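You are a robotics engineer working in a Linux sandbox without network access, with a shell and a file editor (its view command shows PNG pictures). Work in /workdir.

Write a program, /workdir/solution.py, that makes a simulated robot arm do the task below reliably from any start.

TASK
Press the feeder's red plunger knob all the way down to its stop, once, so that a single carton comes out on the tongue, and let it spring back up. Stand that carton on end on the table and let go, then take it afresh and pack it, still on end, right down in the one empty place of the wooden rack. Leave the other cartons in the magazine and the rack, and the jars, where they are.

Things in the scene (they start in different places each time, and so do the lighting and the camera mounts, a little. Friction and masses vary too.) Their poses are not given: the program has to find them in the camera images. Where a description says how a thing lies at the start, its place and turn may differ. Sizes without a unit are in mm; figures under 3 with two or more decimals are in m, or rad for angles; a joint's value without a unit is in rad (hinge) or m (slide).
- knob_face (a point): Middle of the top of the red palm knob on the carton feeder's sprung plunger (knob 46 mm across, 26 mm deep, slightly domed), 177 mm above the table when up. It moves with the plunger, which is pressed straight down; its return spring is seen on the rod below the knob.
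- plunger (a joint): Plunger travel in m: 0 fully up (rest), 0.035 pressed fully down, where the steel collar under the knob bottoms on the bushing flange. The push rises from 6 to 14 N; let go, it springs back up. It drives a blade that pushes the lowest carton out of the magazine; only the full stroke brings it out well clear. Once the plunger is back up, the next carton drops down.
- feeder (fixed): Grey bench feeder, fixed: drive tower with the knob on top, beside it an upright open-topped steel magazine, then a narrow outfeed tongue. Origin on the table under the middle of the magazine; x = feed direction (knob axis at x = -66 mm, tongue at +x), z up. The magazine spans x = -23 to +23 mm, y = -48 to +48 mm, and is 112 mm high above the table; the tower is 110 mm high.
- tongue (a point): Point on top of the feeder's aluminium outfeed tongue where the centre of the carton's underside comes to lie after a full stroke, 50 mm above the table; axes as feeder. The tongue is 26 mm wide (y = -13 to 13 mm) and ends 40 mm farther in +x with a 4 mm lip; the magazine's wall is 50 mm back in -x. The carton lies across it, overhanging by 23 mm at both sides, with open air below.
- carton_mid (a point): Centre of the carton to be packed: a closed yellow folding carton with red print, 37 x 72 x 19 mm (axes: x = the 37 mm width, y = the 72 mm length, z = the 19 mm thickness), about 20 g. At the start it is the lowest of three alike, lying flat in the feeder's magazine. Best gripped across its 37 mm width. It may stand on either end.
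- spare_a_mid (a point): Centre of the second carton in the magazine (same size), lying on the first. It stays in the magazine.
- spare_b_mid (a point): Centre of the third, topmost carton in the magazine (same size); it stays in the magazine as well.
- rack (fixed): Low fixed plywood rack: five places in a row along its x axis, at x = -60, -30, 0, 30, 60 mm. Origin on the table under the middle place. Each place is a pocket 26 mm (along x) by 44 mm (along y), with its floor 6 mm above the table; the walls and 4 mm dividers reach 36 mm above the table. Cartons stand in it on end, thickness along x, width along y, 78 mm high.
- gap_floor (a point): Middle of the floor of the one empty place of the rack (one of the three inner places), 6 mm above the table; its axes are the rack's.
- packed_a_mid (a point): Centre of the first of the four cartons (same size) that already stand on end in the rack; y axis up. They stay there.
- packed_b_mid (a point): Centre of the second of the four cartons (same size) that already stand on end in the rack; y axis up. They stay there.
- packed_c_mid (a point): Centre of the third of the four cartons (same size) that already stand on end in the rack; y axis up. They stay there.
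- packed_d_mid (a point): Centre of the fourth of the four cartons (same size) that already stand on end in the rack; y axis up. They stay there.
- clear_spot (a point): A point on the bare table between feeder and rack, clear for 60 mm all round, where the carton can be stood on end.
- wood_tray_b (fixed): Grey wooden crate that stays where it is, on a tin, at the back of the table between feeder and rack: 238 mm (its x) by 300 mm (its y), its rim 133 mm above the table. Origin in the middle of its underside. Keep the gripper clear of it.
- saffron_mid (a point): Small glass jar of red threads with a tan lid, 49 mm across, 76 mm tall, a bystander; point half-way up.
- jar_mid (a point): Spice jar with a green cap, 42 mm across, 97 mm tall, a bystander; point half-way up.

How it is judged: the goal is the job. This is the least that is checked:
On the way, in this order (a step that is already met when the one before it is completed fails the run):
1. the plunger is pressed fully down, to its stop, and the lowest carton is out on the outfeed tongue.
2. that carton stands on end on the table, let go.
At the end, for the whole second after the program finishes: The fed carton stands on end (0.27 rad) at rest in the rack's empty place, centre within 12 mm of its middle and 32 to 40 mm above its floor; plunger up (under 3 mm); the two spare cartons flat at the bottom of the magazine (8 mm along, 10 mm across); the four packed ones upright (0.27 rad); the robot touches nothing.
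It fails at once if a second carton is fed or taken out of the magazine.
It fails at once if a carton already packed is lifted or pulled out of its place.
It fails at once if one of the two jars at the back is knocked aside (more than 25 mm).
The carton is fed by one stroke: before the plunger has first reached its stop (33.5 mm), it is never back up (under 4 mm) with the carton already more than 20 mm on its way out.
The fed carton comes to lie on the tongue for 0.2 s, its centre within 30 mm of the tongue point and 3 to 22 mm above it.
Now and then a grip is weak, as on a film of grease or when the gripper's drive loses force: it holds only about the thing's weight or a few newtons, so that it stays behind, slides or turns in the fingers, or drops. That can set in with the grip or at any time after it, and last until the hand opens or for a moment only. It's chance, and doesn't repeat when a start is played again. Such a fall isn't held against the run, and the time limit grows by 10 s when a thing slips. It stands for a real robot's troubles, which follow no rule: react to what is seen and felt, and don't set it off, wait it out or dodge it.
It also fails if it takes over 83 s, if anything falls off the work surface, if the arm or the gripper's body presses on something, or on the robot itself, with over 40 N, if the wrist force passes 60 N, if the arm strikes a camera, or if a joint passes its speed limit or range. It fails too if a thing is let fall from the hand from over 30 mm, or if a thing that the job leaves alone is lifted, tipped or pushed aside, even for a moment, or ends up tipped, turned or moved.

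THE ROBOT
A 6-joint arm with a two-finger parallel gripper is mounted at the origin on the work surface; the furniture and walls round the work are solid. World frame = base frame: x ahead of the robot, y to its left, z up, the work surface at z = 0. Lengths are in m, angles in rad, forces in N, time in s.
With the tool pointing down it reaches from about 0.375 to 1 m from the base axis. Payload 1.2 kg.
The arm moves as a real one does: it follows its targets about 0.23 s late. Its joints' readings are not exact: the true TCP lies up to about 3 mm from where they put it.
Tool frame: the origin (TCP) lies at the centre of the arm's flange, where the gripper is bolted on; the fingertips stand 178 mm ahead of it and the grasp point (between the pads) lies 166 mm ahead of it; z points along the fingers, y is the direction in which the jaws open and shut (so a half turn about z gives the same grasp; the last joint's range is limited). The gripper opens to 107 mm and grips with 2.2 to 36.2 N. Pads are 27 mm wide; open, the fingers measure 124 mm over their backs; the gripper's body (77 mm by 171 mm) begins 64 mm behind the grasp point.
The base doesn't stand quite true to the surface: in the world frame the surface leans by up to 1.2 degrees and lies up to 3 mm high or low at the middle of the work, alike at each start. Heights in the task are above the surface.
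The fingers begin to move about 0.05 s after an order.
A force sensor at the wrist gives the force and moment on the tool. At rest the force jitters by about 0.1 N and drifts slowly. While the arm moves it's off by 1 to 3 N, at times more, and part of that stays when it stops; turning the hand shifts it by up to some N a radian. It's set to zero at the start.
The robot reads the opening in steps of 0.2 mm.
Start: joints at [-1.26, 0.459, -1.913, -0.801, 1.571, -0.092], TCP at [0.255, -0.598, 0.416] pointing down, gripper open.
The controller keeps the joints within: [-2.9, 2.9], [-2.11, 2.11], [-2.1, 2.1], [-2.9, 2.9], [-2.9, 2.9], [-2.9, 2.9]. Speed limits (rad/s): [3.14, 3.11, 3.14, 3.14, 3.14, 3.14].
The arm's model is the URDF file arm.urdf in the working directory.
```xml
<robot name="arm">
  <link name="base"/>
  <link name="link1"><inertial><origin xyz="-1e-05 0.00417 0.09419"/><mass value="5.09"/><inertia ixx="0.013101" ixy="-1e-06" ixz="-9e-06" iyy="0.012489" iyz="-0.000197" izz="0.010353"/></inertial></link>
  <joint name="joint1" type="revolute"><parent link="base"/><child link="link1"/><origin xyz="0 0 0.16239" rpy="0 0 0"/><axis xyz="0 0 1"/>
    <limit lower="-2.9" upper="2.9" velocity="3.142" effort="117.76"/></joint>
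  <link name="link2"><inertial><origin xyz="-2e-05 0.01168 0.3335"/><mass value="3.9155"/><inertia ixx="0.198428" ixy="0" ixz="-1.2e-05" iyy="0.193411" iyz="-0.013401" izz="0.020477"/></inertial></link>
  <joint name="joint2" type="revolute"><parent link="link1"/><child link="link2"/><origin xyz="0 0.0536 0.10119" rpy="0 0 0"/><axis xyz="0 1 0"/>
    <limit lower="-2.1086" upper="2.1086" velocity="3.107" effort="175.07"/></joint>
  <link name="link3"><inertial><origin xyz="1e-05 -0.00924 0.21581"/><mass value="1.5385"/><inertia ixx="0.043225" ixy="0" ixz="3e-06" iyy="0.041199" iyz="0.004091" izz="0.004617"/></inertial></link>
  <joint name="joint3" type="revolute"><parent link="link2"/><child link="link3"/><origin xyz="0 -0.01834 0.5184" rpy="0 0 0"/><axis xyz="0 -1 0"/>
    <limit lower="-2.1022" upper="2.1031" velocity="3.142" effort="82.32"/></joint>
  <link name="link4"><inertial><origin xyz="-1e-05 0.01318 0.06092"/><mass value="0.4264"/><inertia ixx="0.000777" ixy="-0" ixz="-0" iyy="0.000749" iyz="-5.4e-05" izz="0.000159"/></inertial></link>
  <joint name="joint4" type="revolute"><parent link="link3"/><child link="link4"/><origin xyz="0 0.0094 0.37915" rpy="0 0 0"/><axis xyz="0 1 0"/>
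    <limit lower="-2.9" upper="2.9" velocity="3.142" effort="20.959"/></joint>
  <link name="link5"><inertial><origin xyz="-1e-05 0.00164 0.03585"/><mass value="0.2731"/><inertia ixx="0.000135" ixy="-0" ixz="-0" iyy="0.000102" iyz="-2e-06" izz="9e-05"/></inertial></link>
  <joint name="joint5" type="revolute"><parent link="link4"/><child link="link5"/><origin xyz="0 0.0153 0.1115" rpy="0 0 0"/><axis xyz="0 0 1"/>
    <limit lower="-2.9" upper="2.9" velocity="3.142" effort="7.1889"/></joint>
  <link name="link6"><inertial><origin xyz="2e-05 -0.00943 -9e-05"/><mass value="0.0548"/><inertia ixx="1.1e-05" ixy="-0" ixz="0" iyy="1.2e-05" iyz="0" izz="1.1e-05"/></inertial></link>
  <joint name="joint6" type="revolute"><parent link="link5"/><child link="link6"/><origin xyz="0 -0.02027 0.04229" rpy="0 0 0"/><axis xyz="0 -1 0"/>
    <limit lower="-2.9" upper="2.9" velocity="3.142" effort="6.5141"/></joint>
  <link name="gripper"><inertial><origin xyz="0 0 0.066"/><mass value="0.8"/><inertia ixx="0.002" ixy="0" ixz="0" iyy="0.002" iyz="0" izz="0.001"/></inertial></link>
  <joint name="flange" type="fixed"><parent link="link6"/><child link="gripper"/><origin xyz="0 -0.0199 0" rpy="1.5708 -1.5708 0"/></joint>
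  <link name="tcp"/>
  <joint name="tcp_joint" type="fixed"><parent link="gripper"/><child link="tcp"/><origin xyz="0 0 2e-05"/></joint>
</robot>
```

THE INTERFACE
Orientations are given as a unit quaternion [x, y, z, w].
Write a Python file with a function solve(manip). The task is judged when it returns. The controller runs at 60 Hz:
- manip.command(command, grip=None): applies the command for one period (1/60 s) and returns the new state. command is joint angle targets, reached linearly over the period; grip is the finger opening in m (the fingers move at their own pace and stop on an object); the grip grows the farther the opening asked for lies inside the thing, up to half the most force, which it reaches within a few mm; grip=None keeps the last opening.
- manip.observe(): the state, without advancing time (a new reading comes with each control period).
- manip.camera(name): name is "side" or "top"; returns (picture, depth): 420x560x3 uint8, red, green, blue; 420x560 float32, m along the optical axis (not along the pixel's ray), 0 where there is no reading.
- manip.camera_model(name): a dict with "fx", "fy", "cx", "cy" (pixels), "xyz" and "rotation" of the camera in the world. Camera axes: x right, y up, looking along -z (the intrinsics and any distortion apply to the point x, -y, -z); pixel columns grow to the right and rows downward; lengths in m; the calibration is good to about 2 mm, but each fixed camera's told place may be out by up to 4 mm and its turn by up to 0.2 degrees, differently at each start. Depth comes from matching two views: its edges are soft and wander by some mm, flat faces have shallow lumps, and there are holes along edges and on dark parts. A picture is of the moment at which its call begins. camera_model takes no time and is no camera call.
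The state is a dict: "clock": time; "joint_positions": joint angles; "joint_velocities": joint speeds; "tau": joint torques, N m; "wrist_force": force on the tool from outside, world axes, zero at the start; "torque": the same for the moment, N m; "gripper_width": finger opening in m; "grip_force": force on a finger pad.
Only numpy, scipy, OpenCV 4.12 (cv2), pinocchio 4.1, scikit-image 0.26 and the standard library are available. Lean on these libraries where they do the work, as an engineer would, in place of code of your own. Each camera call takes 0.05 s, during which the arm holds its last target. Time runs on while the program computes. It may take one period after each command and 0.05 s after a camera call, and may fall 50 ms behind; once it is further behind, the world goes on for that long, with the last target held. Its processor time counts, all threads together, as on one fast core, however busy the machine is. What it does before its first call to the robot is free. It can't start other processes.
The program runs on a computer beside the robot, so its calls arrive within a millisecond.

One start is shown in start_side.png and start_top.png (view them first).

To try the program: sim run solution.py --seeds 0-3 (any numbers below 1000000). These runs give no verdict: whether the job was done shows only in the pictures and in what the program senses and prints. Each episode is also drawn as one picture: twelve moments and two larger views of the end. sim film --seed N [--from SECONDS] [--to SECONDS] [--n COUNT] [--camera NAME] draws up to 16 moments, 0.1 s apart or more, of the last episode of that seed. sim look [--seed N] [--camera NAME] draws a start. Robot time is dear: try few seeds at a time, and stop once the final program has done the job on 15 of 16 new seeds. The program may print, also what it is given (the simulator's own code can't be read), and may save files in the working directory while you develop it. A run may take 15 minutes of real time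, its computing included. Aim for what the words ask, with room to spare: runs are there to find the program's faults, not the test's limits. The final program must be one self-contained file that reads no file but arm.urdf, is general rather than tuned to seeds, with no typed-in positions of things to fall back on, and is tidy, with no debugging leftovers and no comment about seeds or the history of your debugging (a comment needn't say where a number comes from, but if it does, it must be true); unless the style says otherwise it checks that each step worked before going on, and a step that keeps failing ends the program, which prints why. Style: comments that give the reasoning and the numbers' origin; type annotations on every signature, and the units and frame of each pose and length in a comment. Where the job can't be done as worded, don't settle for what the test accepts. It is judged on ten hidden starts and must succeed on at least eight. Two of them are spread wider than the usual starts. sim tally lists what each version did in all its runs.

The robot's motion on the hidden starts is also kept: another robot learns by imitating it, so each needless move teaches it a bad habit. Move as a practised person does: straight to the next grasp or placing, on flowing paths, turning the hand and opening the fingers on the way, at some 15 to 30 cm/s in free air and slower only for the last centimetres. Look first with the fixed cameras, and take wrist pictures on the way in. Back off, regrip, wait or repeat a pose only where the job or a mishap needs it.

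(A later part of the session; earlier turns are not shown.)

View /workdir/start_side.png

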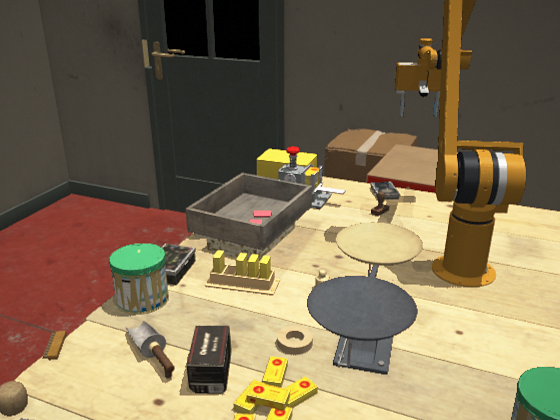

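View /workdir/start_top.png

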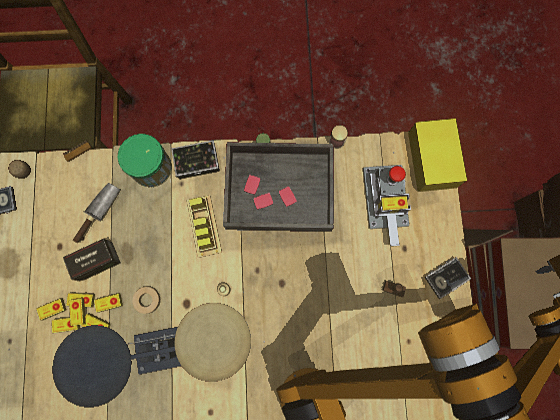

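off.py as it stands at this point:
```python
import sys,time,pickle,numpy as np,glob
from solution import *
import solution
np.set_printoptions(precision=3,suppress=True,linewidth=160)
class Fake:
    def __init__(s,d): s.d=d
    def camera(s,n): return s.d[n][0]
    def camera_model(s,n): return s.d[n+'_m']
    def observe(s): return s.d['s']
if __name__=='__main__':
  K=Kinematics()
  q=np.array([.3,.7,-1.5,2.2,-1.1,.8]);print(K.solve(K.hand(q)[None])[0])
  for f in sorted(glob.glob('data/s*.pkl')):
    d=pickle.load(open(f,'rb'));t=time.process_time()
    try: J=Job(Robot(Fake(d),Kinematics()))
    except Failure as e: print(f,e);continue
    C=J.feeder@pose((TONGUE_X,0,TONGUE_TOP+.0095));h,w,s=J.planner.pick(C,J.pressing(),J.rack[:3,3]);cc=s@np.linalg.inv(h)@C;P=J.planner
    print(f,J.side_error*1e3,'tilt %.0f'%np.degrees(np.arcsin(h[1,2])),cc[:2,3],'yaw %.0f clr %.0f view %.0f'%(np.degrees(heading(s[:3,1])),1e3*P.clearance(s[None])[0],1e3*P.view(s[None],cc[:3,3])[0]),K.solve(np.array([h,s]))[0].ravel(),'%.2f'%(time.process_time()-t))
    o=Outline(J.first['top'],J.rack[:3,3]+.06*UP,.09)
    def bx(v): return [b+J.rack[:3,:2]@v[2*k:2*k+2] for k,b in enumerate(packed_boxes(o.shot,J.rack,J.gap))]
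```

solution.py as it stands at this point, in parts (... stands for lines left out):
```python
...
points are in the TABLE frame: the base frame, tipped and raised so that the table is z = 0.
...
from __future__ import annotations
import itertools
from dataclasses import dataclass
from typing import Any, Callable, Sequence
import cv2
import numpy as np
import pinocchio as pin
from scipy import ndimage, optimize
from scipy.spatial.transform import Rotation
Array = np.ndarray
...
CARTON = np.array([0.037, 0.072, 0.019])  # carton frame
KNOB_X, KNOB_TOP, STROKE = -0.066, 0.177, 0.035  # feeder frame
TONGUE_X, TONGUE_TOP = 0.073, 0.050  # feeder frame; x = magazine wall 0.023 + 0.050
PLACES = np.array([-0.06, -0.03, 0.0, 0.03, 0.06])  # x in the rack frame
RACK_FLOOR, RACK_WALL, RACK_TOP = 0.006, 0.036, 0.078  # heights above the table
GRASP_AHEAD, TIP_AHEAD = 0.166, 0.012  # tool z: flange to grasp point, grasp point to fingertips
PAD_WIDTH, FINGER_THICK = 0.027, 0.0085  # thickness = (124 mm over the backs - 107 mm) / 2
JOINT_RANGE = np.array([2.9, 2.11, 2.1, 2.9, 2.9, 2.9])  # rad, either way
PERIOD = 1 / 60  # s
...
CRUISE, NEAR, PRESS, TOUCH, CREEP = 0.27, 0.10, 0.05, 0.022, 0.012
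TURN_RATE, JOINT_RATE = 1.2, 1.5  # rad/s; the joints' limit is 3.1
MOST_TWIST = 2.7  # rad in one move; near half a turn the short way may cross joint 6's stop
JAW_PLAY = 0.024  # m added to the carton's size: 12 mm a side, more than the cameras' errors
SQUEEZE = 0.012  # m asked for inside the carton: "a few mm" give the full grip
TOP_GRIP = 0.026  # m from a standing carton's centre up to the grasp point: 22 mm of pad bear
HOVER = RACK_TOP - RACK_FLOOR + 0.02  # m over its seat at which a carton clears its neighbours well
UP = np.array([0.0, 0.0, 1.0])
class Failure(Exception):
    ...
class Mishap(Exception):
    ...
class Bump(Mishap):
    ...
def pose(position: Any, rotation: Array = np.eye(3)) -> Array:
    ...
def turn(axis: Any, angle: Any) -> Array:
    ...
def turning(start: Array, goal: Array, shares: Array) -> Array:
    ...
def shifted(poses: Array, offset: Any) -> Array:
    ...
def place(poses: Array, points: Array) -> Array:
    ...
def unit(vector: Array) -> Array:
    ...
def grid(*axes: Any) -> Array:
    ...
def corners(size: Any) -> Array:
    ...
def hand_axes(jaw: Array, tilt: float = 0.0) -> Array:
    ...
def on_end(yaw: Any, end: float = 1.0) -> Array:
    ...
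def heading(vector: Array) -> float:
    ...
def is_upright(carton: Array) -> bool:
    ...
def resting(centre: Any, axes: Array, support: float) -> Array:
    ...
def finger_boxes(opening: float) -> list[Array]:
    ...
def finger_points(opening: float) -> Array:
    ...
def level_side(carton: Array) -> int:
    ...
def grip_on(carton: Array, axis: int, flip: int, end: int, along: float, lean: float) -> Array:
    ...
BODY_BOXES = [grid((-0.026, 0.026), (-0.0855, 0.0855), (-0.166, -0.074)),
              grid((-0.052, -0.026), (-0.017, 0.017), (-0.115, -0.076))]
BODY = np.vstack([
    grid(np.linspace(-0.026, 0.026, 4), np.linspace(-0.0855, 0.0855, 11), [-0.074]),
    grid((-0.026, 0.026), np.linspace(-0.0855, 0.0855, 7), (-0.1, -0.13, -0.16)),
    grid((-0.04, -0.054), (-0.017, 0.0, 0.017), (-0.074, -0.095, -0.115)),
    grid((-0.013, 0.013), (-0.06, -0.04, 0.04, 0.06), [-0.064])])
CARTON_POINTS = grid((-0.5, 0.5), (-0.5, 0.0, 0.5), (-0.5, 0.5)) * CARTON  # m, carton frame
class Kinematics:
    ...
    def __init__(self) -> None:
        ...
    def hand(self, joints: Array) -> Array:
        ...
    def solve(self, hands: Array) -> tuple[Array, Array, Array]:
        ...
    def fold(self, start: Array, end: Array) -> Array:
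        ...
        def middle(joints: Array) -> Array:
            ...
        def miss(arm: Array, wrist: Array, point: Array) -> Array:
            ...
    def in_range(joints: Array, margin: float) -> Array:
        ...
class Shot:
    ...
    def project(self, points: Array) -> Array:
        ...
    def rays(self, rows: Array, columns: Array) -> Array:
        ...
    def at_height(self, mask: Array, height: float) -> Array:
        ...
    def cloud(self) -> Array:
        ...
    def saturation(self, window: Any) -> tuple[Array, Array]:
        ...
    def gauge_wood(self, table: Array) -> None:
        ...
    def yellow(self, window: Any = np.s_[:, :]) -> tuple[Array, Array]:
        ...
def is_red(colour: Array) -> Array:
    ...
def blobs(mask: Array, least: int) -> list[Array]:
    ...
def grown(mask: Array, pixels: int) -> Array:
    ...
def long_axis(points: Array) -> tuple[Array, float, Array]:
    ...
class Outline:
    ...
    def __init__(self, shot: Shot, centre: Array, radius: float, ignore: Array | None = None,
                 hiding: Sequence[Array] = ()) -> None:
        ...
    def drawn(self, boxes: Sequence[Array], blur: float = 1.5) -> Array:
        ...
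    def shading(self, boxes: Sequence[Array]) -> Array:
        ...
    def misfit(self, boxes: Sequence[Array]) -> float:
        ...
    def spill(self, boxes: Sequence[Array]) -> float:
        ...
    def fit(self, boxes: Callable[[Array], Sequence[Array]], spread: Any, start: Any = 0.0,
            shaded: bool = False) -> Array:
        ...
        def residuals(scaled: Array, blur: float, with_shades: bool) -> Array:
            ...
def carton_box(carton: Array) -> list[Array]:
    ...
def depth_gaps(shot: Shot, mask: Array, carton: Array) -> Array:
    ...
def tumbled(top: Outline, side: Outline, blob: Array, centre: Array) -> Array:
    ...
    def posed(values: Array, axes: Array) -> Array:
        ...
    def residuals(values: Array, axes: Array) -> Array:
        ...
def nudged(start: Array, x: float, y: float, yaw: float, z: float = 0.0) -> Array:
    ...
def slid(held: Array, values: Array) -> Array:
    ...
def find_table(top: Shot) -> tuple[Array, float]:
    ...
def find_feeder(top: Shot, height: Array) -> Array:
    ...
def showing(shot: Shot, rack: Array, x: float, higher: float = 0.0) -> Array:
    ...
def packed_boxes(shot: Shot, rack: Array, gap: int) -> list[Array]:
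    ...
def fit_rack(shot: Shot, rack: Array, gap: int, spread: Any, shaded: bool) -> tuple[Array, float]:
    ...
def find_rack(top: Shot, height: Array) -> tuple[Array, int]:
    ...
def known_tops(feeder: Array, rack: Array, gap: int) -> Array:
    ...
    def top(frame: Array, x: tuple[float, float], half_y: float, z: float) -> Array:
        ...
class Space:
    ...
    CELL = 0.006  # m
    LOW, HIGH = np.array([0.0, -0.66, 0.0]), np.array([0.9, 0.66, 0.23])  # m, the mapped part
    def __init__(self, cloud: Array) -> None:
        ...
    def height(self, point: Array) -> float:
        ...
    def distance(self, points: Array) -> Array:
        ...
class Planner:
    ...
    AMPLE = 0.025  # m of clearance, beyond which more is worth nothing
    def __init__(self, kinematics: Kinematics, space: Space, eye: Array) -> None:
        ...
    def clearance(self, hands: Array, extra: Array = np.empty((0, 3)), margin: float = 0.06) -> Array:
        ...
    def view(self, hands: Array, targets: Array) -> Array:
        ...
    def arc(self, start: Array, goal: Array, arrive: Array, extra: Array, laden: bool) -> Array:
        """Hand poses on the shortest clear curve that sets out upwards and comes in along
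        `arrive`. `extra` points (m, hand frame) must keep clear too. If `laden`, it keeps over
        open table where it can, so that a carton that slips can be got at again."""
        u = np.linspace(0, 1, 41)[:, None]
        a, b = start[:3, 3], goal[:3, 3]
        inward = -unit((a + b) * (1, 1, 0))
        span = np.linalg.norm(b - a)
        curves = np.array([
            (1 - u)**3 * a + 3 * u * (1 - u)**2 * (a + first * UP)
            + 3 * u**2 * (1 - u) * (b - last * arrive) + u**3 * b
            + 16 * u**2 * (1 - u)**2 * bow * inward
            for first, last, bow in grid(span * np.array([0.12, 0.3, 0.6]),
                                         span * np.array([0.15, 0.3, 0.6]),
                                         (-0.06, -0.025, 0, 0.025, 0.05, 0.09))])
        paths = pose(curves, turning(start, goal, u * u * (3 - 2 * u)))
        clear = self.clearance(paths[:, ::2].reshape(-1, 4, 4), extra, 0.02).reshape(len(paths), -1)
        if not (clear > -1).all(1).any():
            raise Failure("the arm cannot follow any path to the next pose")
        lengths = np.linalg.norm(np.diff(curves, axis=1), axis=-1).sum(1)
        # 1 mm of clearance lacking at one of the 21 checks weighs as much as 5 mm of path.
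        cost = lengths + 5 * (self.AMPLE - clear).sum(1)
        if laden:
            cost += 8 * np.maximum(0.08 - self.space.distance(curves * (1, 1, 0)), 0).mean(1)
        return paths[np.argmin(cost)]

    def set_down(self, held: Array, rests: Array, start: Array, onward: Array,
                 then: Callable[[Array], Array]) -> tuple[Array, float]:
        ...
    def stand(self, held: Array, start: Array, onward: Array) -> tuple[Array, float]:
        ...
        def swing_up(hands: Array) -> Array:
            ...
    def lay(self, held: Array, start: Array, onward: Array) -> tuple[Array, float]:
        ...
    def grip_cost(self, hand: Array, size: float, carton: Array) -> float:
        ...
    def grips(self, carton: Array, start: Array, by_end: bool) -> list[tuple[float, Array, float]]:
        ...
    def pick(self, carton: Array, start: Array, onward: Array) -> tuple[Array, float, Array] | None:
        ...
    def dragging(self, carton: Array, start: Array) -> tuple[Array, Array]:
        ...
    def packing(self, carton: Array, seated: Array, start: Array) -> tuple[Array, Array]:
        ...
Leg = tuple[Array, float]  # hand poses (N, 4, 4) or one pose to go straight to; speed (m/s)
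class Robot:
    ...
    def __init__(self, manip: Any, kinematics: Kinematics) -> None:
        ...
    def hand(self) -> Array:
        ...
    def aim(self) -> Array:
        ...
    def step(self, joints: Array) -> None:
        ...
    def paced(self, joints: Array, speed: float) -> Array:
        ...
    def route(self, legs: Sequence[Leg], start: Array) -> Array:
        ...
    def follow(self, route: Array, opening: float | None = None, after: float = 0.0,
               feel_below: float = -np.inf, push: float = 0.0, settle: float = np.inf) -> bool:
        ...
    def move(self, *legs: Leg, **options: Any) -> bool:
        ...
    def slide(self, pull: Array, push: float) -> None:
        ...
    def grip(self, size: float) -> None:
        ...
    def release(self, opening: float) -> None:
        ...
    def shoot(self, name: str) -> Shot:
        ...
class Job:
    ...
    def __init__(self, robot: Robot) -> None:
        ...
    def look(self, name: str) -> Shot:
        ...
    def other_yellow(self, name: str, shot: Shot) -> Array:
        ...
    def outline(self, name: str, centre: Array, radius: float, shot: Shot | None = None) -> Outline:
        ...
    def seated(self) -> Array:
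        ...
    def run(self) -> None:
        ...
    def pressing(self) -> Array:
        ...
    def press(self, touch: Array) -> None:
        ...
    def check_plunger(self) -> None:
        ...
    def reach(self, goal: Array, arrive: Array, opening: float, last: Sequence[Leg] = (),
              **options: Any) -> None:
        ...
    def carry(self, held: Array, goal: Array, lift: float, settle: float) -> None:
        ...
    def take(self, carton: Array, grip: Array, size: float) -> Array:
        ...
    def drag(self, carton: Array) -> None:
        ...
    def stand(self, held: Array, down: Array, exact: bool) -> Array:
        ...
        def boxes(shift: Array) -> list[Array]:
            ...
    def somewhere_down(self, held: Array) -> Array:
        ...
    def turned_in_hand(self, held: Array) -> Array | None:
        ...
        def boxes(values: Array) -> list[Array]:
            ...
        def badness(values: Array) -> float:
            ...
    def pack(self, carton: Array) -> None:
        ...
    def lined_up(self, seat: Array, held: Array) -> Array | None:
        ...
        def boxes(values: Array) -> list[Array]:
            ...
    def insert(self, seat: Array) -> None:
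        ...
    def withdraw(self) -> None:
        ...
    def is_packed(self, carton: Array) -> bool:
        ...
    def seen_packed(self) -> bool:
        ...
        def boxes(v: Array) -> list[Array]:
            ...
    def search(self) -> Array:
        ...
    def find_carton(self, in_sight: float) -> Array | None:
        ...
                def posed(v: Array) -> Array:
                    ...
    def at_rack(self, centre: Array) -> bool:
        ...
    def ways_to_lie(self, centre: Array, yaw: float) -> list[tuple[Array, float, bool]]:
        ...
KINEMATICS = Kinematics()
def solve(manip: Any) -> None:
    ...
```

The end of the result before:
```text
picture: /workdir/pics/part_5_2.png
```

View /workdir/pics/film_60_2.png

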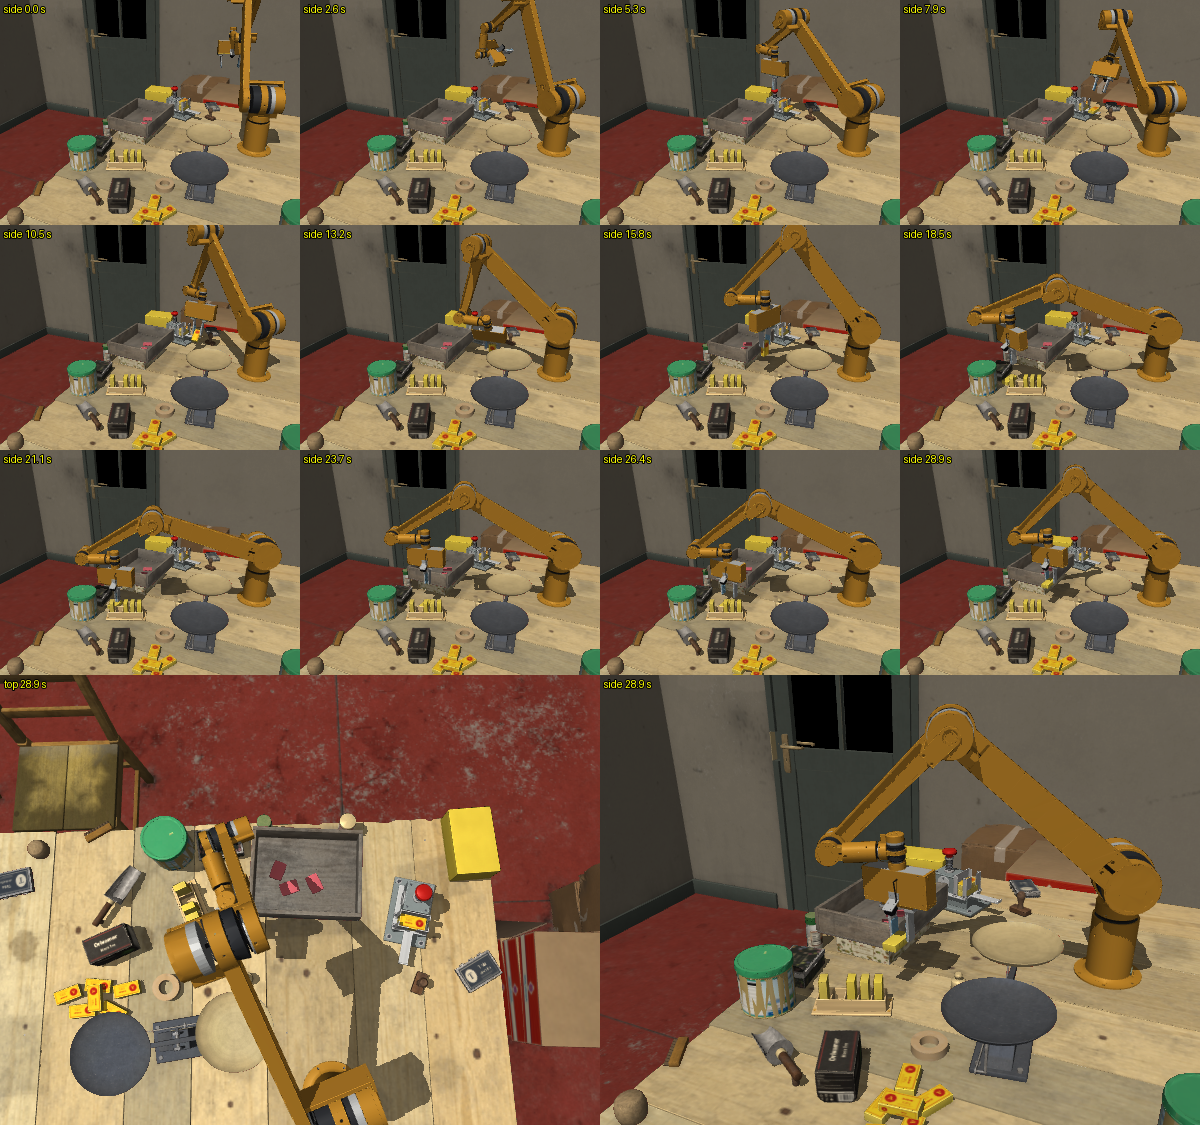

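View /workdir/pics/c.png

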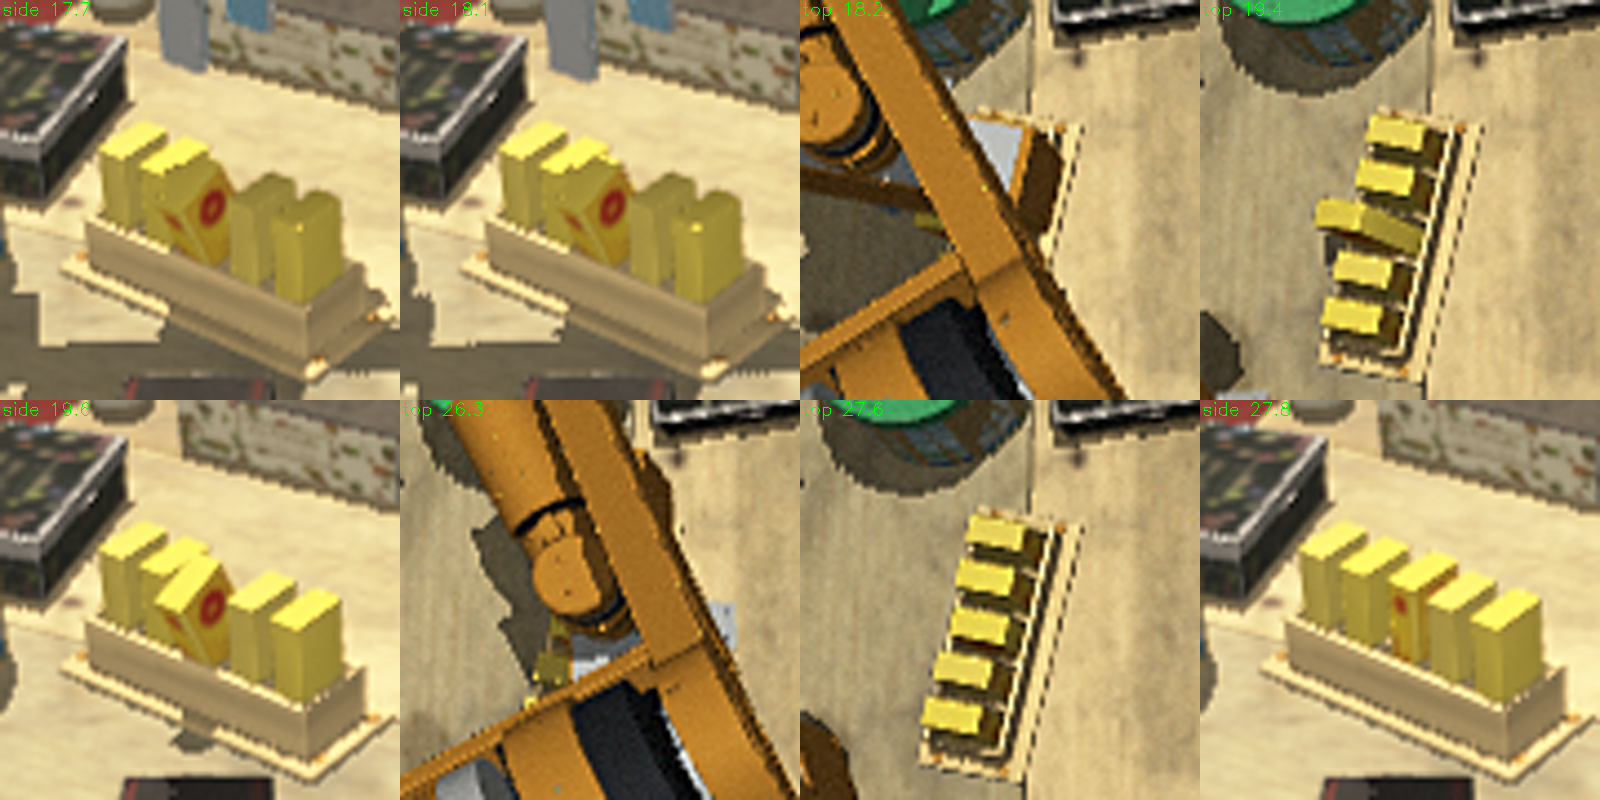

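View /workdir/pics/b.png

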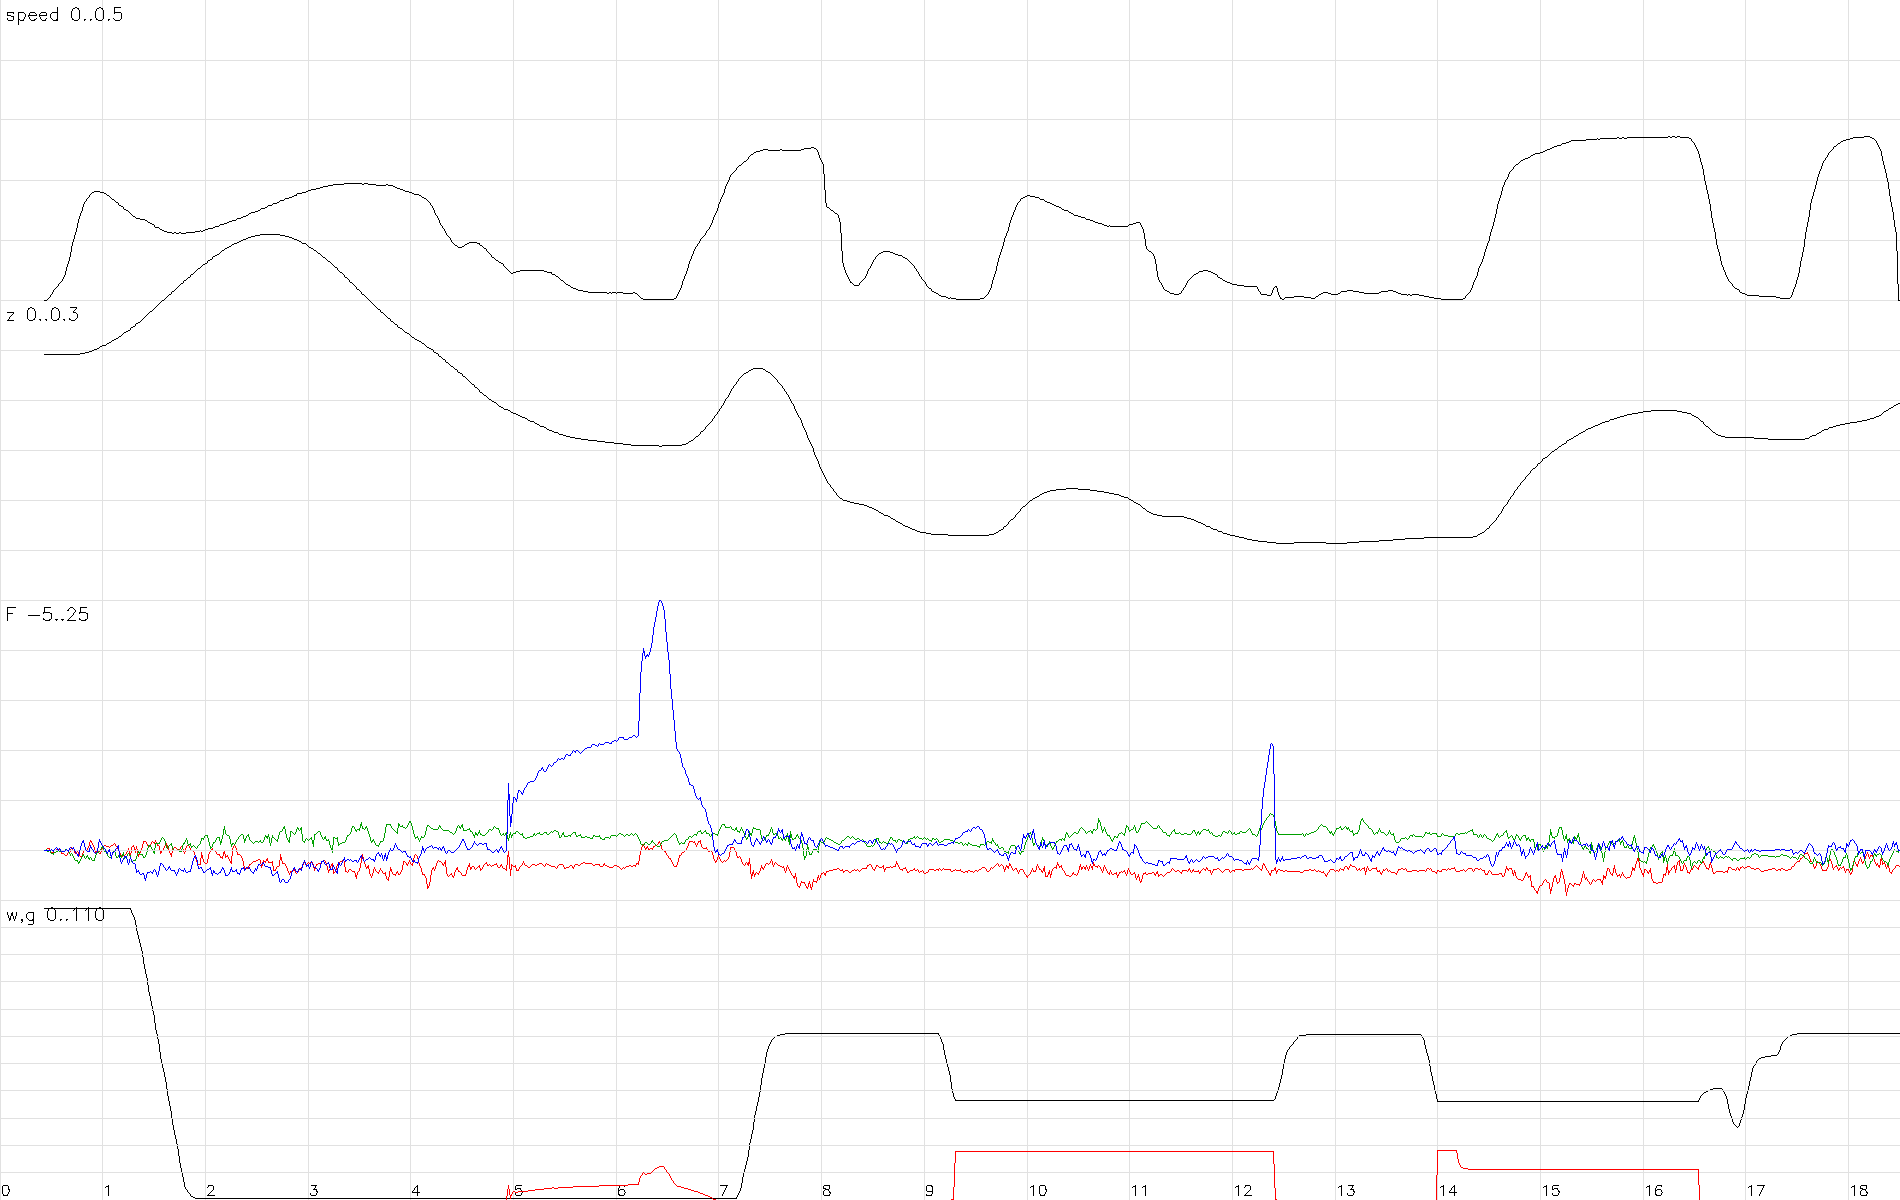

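```bash
cd /workdir && cat > t5.py <<'E'
from off import *
L,F,S,T=pickle.load(open('data/keep_58.pkl','rb'))
class Rep(Fake):
    def __init__(s): s.i=0;s.st=S[0][1]
    def camera(s,n): s.c=S[s.i];s.i+=1;s.st=s.c[1];return s.c[2]
    def camera_model(s,n): return s.c[3]
    def observe(s): return s.st
J=Job(Robot(Rep(),Kinematics()));P=J.planner
c=pose((.5491,.306,.0095),turn(UP,np.radians(172)))
for jy in (0,np.pi):
  st=pose((.45,.2,.2),hand_axes(turn(UP,np.radians(172)+jy)[:,0]))
  g,size,d=P.pick(c,st,J.rack[:3,3]);print(g[:3,3],g[:3,2],size,d[:3,3],d[:3,2],d[:3,1])
  held=np.linalg.inv(g)@c;load=np.vstack([place(held,CARTON_POINTS),finger_points(size)])
  t=time.process_time();p=P.arc(shifted(g,.015*UP),shifted(d,.025*UP),-UP,load,True);print(time.process_time()-t);print((1e3*P.clearance(p,load,.02)).round());print(p[::5,:3,3])
E
python t5.py; cat plan_test.py
```

View /workdir/pics/part_5_2.png

```text
[0.546 0.281 0.016] [ 0.  0. -1.] 0.037 [0.362 0.125 0.016] [ 0.  0. -1.] [-0.99   0.139  0.   ]
0.010800377000000028
[14. 14. 15. 22. 22. 24. 25. 21. 16. 10.  9. -3.  5. 14. 22. 25. 25. 25. 25. 25. 25. 25. 25. 25. 25. 25. 25. 25. 25. 25. 25. 25. 25. 25. 25. 25. 25. 25. 24.
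 22. 19.]
[[0.546 0.281 0.031]
 [0.522 0.267 0.079]
 [0.471 0.236 0.114]
 [0.415 0.2   0.136]
 [0.371 0.166 0.145]
 [0.348 0.142 0.14 ]
 [0.344 0.129 0.121]
 [0.354 0.125 0.088]
 [0.362 0.125 0.041]]
[0.549 0.306 0.016] [ 0.  0. -1.] 0.037 [0.38  0.3   0.016] [ 0.  0. -1.] [0.927 0.375 0.   ]
0.010671887999999852
[14. 14. 14. 12. 15. 22. 21. 16. 19. 16. 19. 17. 18. 19. 22. 25. 25. 25. 25. 25. 25. 25. 25. 25. 25. 25. 25. 25. 25. 25. 25. 25. 25. 24. 24. 24. 22. 22. 22.
 21. 21.]
[[0.549 0.306 0.031]
 [0.534 0.301 0.065]
 [0.499 0.29  0.09 ]
 [0.459 0.28  0.106]
 [0.423 0.276 0.112]
 [0.397 0.278 0.109]
 [0.383 0.286 0.097]
 [0.379 0.295 0.074]
 [0.38  0.3   0.041]]
# offline: move feeder and rack about in the height map and run the whole planning chain
from off import *
rng=np.random.default_rng(int(sys.argv[1]) if len(sys.argv)>1 else 0)
class Kin(Fake):
    def __init__(s,d): s.d=d;s.q=d['s']['joint_positions'].copy();s.f=[s.q.copy()]*2;s.log=[];s.w=.1;s.F=np.zeros(3);s.stop=None
    def observe(s): return dict(clock=len(s.log)/60,joint_positions=s.q,gripper_width=s.w,wrist_force=s.F)
    def command(s,c,g):
        a=np.exp(-1/60/.105);s.f=[a*s.f[0]+(1-a)*c,a*s.f[1]+(1-a)*s.f[0]];s.q=s.f[1];s.log.append(s.q)
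        s.F=np.array([0,0,25.*(s.stop is not None and s.stop(s.q))]);return s.observe()
def scene(d,wide=1):
    m=Kin(d);R=Robot(m,Kinematics());J=Job(R);c=J.first['top'].cloud();c=c[~grown(c[...,2]>.25,6)]
    lf=place(np.linalg.inv(J.feeder),c);kf=(lf[:,0]>-.13)&(lf[:,0]<.125)&(abs(lf[:,1])<.065)
    lr=place(np.linalg.inv(J.rack),c);kr=(abs(lr[:,0])<.085)&(abs(lr[:,1])<.04)
    rest=c[~((lf[:,0]>-.16)&(lf[:,0]<.135)&(abs(lf[:,1])<.085)&(c[:,1]<-.105))&~((abs(lr[:,0])<.105)&(abs(lr[:,1])<.07)&(c[:,2]<.1)&(c[:,0]<.63))&~kr&~kf];S0=Space(rest)
    while 1:
        F=pose((.49+.1*rng.uniform(-1,1),-.225+.08*rng.uniform(-1,1),0),turn(UP,np.pi+.55*rng.uniform(-1,1)))
        Rk=pose((.5+.09*rng.uniform(-1,1),.39+.1*rng.uniform(-1,1),0),turn(UP,.65*rng.uniform(-1,1)))
        pf=place(F,lf[kf&(c[:,2]>.02)]);pr=place(Rk,lr[kr&(c[:,2]>.02)])
        if min(S0.distance(pf).min(),S0.distance(pr).min())>.008: break
    J.feeder,J.rack=F,Rk;J.gap=rng.integers(1,4);J.planner.space=Space(np.vstack([rest,pf,pr,known_tops(F,Rk,J.gap)]));return m,R,J
def chain(m,R,J,C,fresh=True):
    P=J.planner;K=J.kinematics;jaw=J.pressing() if fresh else R.aim();pl=P.pick(C,jaw,J.rack[:3,3])
    if pl is None: P.dragging(C,jaw);raise Failure('drag')
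    g,size,down=pl;held=np.linalg.inv(g)@C;marks=[]
    if fresh:
        m.stop=lambda q:K.hand(q)[2,3]<.154;J.press(jaw);m.stop=None
    marks.append(len(m.log));J.reach(g@pose(-.04*UP),g[:3,2],size+JAW_PLAY);R.move((g,.07),settle=.002);marks.append(len(m.log))
    J.carry(held,shifted(down,.025*UP),.015,.012);R.move((down,.03),settle=.002);marks.append(len(m.log));c=down@held
    if abs(c[2,1])<.9: return g,down,None,marks,c
    if size<.03: return g,down,g,marks,c
    g2,seat=P.packing(c,J.seated(),down);R.move((g2,.1),settle=.001);J.carry(np.linalg.inv(seat)@J.seated(),shifted(seat,HOVER*UP),.02,.004);R.move((seat,.05),settle=.001);J.withdraw();marks.append(len(m.log))
    return g,down,seat,marks,c
if __name__=='__main__':
  for n in range(40):
    d=pickle.load(open('data/s%d.pkl'%(n%8),'rb'));m,R,J=scene(d);K=J.kinematics
    tag='F %s %.0f R %s %.0f'%(J.feeder[:2,3],np.degrees(heading(-J.feeder[:3,0])),J.seated()[:2,3],np.degrees(heading(J.rack[:3,0])))
    try: g,down,seat,mk,c=chain(m,R,J,J.feeder@pose((TONGUE_X,0,.0595)))
    except Exception as e: print(tag,'FAIL',len(m.log),repr(e));continue
    Q=np.array(m.log);H=np.array([K.hand(q) for q in Q]);v=np.linalg.norm(np.diff(H[:,:3,3],axis=0),axis=1)*60;Fl=H[:,:3,3]-.166*H[:,:3,2];vf=np.linalg.norm(np.diff(Fl,axis=0),axis=1)*60
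    cl=[J.planner.clearance(H[a:b],margin=.003).min()*1e3 for a,b in zip(mk,mk[1:])]
    print(tag,'tilt %.0f'%np.degrees(np.arcsin(g[1,2])),c[:2,3],'lean',None if seat is None else round(np.degrees(np.arccos(-seat[2,2]-1e-9))),'clr',np.round(cl),'v %.2f %.2f qd %.1f'%(v.max(),vf.max(),abs(np.diff(Q,axis=0)).max()*60),np.array(mk)//6/10)
```

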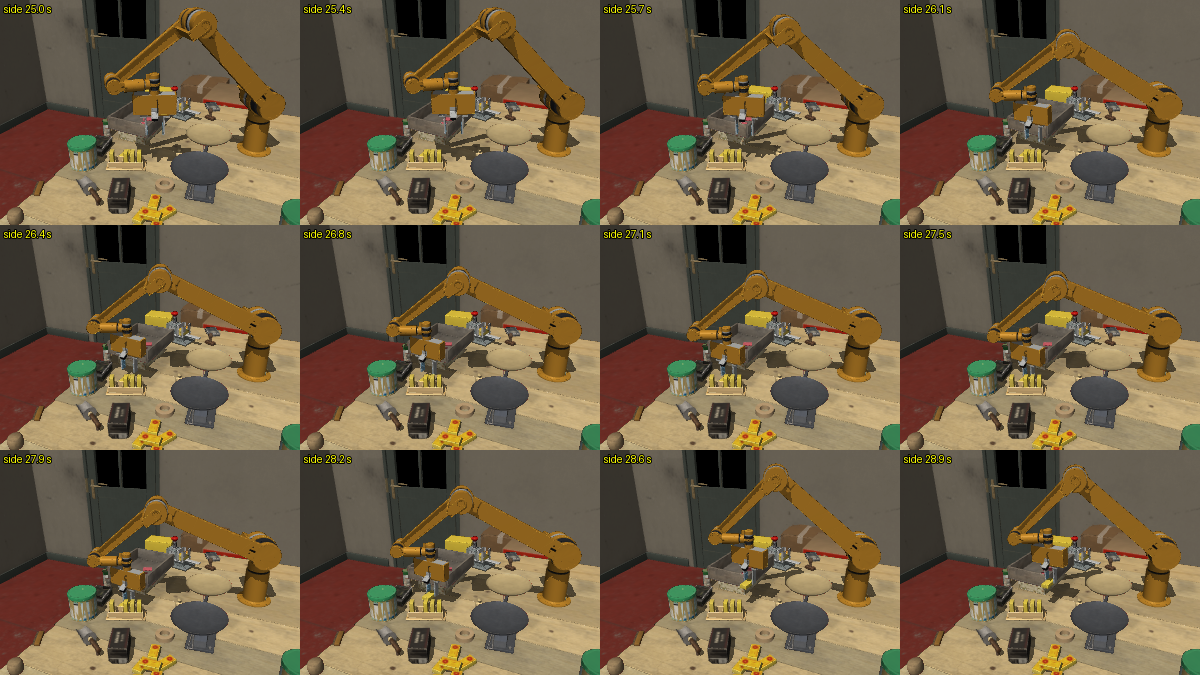

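```bash
cd /workdir && export OMP_NUM_THREADS=1; python plan_test.py 5 > p_old.txt; python - <<'E'
s=open('solution.py').read()
def r(a,b):
    global s
    assert s.count(a)==1,a
    s=s.replace(a,b)
r("span * np.array([0.12, 0.3, 0.6])","span * np.array([0.12, 0.3, 0.6, 1.0])")
r("""self.clearance(paths[:, ::2].reshape(-1, 4, 4), extra, 0.02).reshape(len(paths), -1)
        if not (clear > -1).all(1).any():
            raise Failure("the arm cannot follow any path to the next pose")
""","""self.clearance(paths.reshape(-1, 4, 4), extra, 0.02).reshape(len(paths), -1)
        # Nothing may come within half a map cell, unless an end of the path already does.
        least = np.clip(clear[0, [0, -1]].min() - 0.001, -0.01, Space.CELL / 2)
        usable = (clear > least).all(1)
        if not usable.any():
            raise Failure("there is no clear path within reach to the next pose")
""")
r("""        # 1 mm of clearance lacking at one of the 21 checks weighs as much as 5 mm of path.
        cost = lengths + 5 * (self.AMPLE - clear).sum(1)
""","""        # 1 mm of clearance lacking at one of the 41 checks weighs as much as 2.5 mm of path, and
        # far more under 12 mm, which the errors of camera and arm can use up.
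        cost = lengths + (2.5 * (self.AMPLE - clear) + 30 * np.maximum(0.012 - clear, 0)).sum(1)
""")
r("return paths[np.argmin(cost)]","return paths[usable][np.argmin(cost[usable])]")
open('solution.py','w').write(s)
E
python t5.py | grep -v '^ \['; python plan_test.py 5 > p_new.txt; paste -d'\n' <(sed 's/.*clr/clr/' p_old.txt) <(sed 's/.*clr/   clr/' p_new.txt); cat cover.py
```

```text
[0.546 0.281 0.016] [ 0.  0. -1.] 0.037 [0.362 0.125 0.016] [ 0.  0. -1.] [-0.99   0.139  0.   ]
0.02802335300000003
[14. 14. 19. 19. 22. 25. 25. 25. 25. 25. 25. 25. 25. 25. 25. 25. 25. 25. 25. 25. 25. 25. 25. 25. 25. 25. 25. 25. 25. 25. 25. 25. 25. 25. 25. 25. 25. 25. 24.
 22. 19.]
[[0.546 0.281 0.031]
[0.549 0.306 0.016] [ 0.  0. -1.] 0.037 [0.38  0.3   0.016] [ 0.  0. -1.] [0.927 0.375 0.   ]
0.02659474499999992
[14. 14. 15. 17. 19. 22. 22. 19. 25. 25. 25. 25. 25. 25. 25. 25. 25. 25. 25. 25. 25. 25. 25. 25. 25. 25. 25. 25. 25. 25. 25. 25. 25. 25. 24. 24. 22. 22. 22.
 21. 21.]
[[0.549 0.306 0.031]
clr [16. 16. 25.] v 0.27 0.32 qd 1.2 [ 5.6  8.4 11.4 18.8]
   clr [16. 16. 25.] v 0.27 0.32 qd 1.2 [ 5.6  8.4 11.4 18.8]
clr [12. 12. 25.] v 0.27 0.35 qd 1.2 [ 5.6  8.4 11.4 18.4]
   clr [12. 12. 25.] v 0.27 0.36 qd 1.2 [ 5.6  8.5 11.6 18.6]
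clr [15. 15. 25.] v 0.27 0.31 qd 1.1 [ 5.7  8.5 11.4 18.3]
   clr [15. 15. 25.] v 0.27 0.31 qd 1.1 [ 5.7  8.5 11.4 18.3]
clr [15. 15. 25.] v 0.27 0.32 qd 1.3 [ 5.9  8.7 11.6 19.3]
   clr [15. 15. 25.] v 0.27 0.32 qd 1.3 [ 5.9  8.8 11.8 19.5]
clr [15. 15. 25.] v 0.27 0.38 qd 1.2 [ 5.7  8.4 12.4 18.3]
   clr [15. 15. 25.] v 0.27 0.38 qd 1.2 [ 5.7  8.4 12.4 18.3]
clr [15. 15. 22.] v 0.27 0.34 qd 1.3 [ 5.6  8.2 11.3 18.8]
   clr [15. 15. 22.] v 0.27 0.34 qd 1.3 [ 5.6  8.3 11.4 18.9]
clr [15. 15. 20.] v 0.27 0.32 qd 1.2 [ 5.8  8.4 11.3 18.9]
   clr [15. 15. 20.] v 0.27 0.32 qd 1.2 [ 5.8  8.5 11.5 19.1]
clr [19. 15. 24.] v 0.27 0.37 qd 1.2 [ 5.6  8.4 11.3 17.9]
   clr [19. 15. 24.] v 0.27 0.37 qd 1.2 [ 5.6  8.4 11.4 18. ]
clr [15. 15. 25.] v 0.27 0.34 qd 1.1 [ 5.7  8.6 11.6 18.7]
   clr [15. 15. 25.] v 0.27 0.33 qd 1.1 [ 5.7  8.5 11.5 18.6]
clr [15. 15. 25.] v 0.27 0.33 qd 1.3 [ 5.6  8.4 11.4 18.7]
   clr [15. 15. 25.] v 0.27 0.33 qd 1.3 [ 5.6  8.4 11.4 18.7]
clr [16. 15. 22.] v 0.27 0.33 qd 1.3 [ 5.6  8.4 11.4 18.9]
   clr [16. 15. 22.] v 0.27 0.33 qd 1.3 [ 5.6  8.4 11.4 18.8]
clr [16. 15. 25.] v 0.27 0.34 qd 1.3 [ 5.6  8.3 11.3 18.6]
   clr [16. 15. 25.] v 0.27 0.33 qd 1.3 [ 5.6  8.3 11.3 18.6]
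clr [17. 15. 25.] v 0.27 0.40 qd 1.2 [ 5.7  8.3 11.4 17.8]
   clr [17. 15. 25.] v 0.27 0.38 qd 1.2 [ 5.7  8.5 11.6 18. ]
clr [15. 15. 22.] v 0.27 0.36 qd 1.3 [ 5.7  8.5 11.6 18.6]
   clr [15. 15. 22.] v 0.27 0.36 qd 1.3 [ 5.7  8.5 11.6 18.6]
clr [15. 12. 20.] v 0.27 0.33 qd 1.2 [ 5.8  8.4 11.6 18.9]
   clr [15. 12. 20.] v 0.27 0.33 qd 1.2 [ 5.8  8.5 11.6 19. ]
clr [15. 15. 24.] v 0.27 0.33 qd 1.2 [ 5.6  8.3 11.3 18.3]
   clr [15. 15. 24.] v 0.27 0.32 qd 1.2 [ 5.6  8.4 11.5 18.5]
clr [16. 16. 22.] v 0.27 0.32 qd 1.1 [ 5.8  8.4 11.4 18.9]
   clr [16. 16. 22.] v 0.27 0.31 qd 1.1 [ 5.8  8.5 11.5 19.1]
clr [16. 16. 25.] v 0.27 0.34 qd 1.4 [ 5.8  8.5 11.5 18.9]
   clr [16. 16. 25.] v 0.27 0.34 qd 1.3 [ 5.8  8.7 11.8 19.1]
clr [15. 15. 25.] v 0.27 0.31 qd 1.2 [ 5.6  8.4 11.3 18.4]
   clr [15. 15. 25.] v 0.27 0.31 qd 1.2 [ 5.6  8.5 11.5 18.6]
clr [15. 15. 24.] v 0.27 0.34 qd 1.2 [ 5.7  8.4 11.4 18.7]
   clr [15. 15. 24.] v 0.27 0.35 qd 1.2 [ 5.7  8.5 11.6 18.9]
clr [16. 16. 25.] v 0.27 0.34 qd 1.4 [ 5.8  8.5 11.5 18.8]
   clr [16. 16. 25.] v 0.27 0.33 qd 1.3 [ 5.8  8.5 11.6 18.9]
clr [12. 12. 25.] v 0.27 0.37 qd 1.2 [ 5.6  8.3 11.3 17.9]
   clr [12. 12. 25.] v 0.27 0.37 qd 1.2 [ 5.6  8.3 11.3 17.9]
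clr [16. 16. 25.] v 0.27 0.32 qd 1.2 [ 5.7  8.4 11.3 18.8]
   clr [16. 16. 25.] v 0.27 0.32 qd 1.2 [ 5.7  8.5 11.4 18.9]
clr [16. 16. 24.] v 0.27 0.34 qd 1.3 [ 5.7  8.4 11.4 18.6]
   clr [16. 16. 24.] v 0.27 0.34 qd 1.3 [ 5.7  8.5 11.4 18.6]
clr [15. 15. 25.] v 0.27 0.34 qd 1.3 [ 5.8  8.4 11.4 18.6]
   clr [15. 15. 25.] v 0.27 0.34 qd 1.2 [ 5.8  8.7 11.7 18.8]
clr [15. 15. 25.] v 0.27 0.34 qd 1.3 [ 5.7  8.3 11.3 18.4]
   clr [15. 15. 25.] v 0.27 0.34 qd 1.3 [ 5.7  8.4 11.3 18.5]
clr [15. 15. 18.] v 0.27 0.36 qd 1.3 [ 5.7  8.3 11.3 19.1]
   clr [15. 15. 18.] v 0.27 0.36 qd 1.3 [ 5.7  8.5 11.5 19.3]
clr [12. 10. 25.] v 0.27 0.37 qd 1.2 [ 5.7  8.4 11.4 17.9]
   clr [12. 10. 25.] v 0.27 0.36 qd 1.2 [ 5.7  8.4 11.5 18. ]
clr [12. 12. 25.] v 0.27 0.34 qd 1.2 [ 5.6  8.3 11.3 18.4]
   clr [12. 12. 25.] v 0.27 0.34 qd 1.2 [ 5.6  8.3 11.3 18.4]
clr [14. 14. 25.] v 0.27 0.35 qd 1.2 [ 5.7  8.4 11.4 18.4]
   clr [14. 14. 25.] v 0.27 0.35 qd 1.2 [ 5.7  8.4 11.4 18.4]
clr [16. 16. 25.] v 0.27 0.34 qd 1.3 [ 5.7  8.4 11.4 18.7]
   clr [16. 16. 25.] v 0.27 0.34 qd 1.3 [ 5.7  8.4 11.4 18.8]
clr [16. 16. 24.] v 0.27 0.36 qd 1.2 [ 5.7  8.3 11.3 18.7]
   clr [16. 16. 24.] v 0.27 0.36 qd 1.2 [ 5.7  8.4 11.3 18.8]
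clr [16. 16. 25.] v 0.27 0.34 qd 1.2 [ 5.8  8.5 11.5 18.8]
   clr [16. 16. 25.] v 0.27 0.33 qd 1.2 [ 5.8  8.5 11.6 18.9]
clr [16. 16. 23.] v 0.27 0.34 qd 1.4 [ 5.8  8.4 11.5 18.5]
   clr [16. 16. 23.] v 0.27 0.33 qd 1.3 [ 5.8  8.6 11.6 18.7]
clr [15. 15. 25.] v 0.27 0.32 qd 1.2 [ 5.8  8.5 11.5 18.7]
   clr [15. 15. 25.] v 0.27 0.31 qd 1.2 [ 5.8  8.5 11.6 18.7]
clr [15. 15. 25.] v 0.27 0.35 qd 1.3 [ 5.7  8.4 11.4 18.7]
   clr [15. 15. 25.] v 0.27 0.35 qd 1.3 [ 5.7  8.4 11.4 18.7]
clr [15. 15. 21.] v 0.27 0.32 qd 1.4 [ 5.8  8.5 11.5 19.7]
   clr [15. 15. 21.] v 0.27 0.32 qd 1.4 [ 5.8  8.5 11.7 19.8]
clr [15. 15. 25.] v 0.27 0.34 qd 1.4 [ 5.8  8.4 11.4 18.8]
   clr [15. 15. 25.] v 0.27 0.33 qd 1.3 [ 5.8  8.6 11.6 19. ]
clr [12. 12. 20.] v 0.27 0.36 qd 1.2 [ 5.8  8.6 11.8 19.4]
   clr [12. 12. 20.] v 0.27 0.37 qd 1.2 [ 5.8  8.6 11.8 19.4]
clr [16. 16. 16.] v 0.27 0.34 qd 1.3 [ 5.7  8.3 11.4 18.5]
   clr [16. 16. 16.] v 0.27 0.34 qd 1.3 [ 5.7  8.3 11.4 18.5]
from plan_test import *
import collections
rng=np.random.default_rng(int(sys.argv[1]));res=collections.Counter()
for i in range(8):
    d=pickle.load(open('data/s%d.pkl'%i,'rb'));m=Kin(d);R=Robot(m,Kinematics());J=Job(R);K=J.kinematics
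    for n in range(12):
        zone='tongue' if n<6 else 'way'
        while 1:
            p=place(J.feeder,np.array([[rng.uniform(.05,.13),rng.uniform(-.09,.07),0]]))[0] if n<6 else np.array([rng.uniform(.32,.44),rng.uniform(-.15,.33),0])
            ax=turn(UP,rng.uniform(-3,3) if n>=6 else heading(J.feeder[:3,0])+rng.normal()*.5)@(np.eye(3) if rng.random()<.8 else turn((0,1,0),np.pi/2));C=pose(p+abs(ax[2])@CARTON/2*UP,ax)
            if n<6 or J.planner.space.distance(place(C,CARTON_POINTS)).min()>0: break
        q=K.solve(pose((.42,p[1]*.8,.2),hand_axes(np.array([1.,0,0])))[None])[0][0];m.q=q;m.f=[q,q];R.target=q;m.log=[];J.rise=0
        try:
            g,dn,seat,mk,c=chain(m,R,J,C,False);r='stand' if seat is not None else 'lay'
            H=np.array([K.hand(q) for q in m.log]);cl=J.planner.clearance(H,margin=0).min()
            if cl<.003: r+=' low';print(i,zone,r,cl,C[:3,3])
        except Failure as e: r=str(e)[:25];print(i,zone,r,place(np.linalg.inv(J.feeder),p[None])[0] if n<6 else p,round(np.degrees(heading(ax[:,1]))),len(m.log))
        res[zone,r]+=1
print(sorted(res.items()))
```

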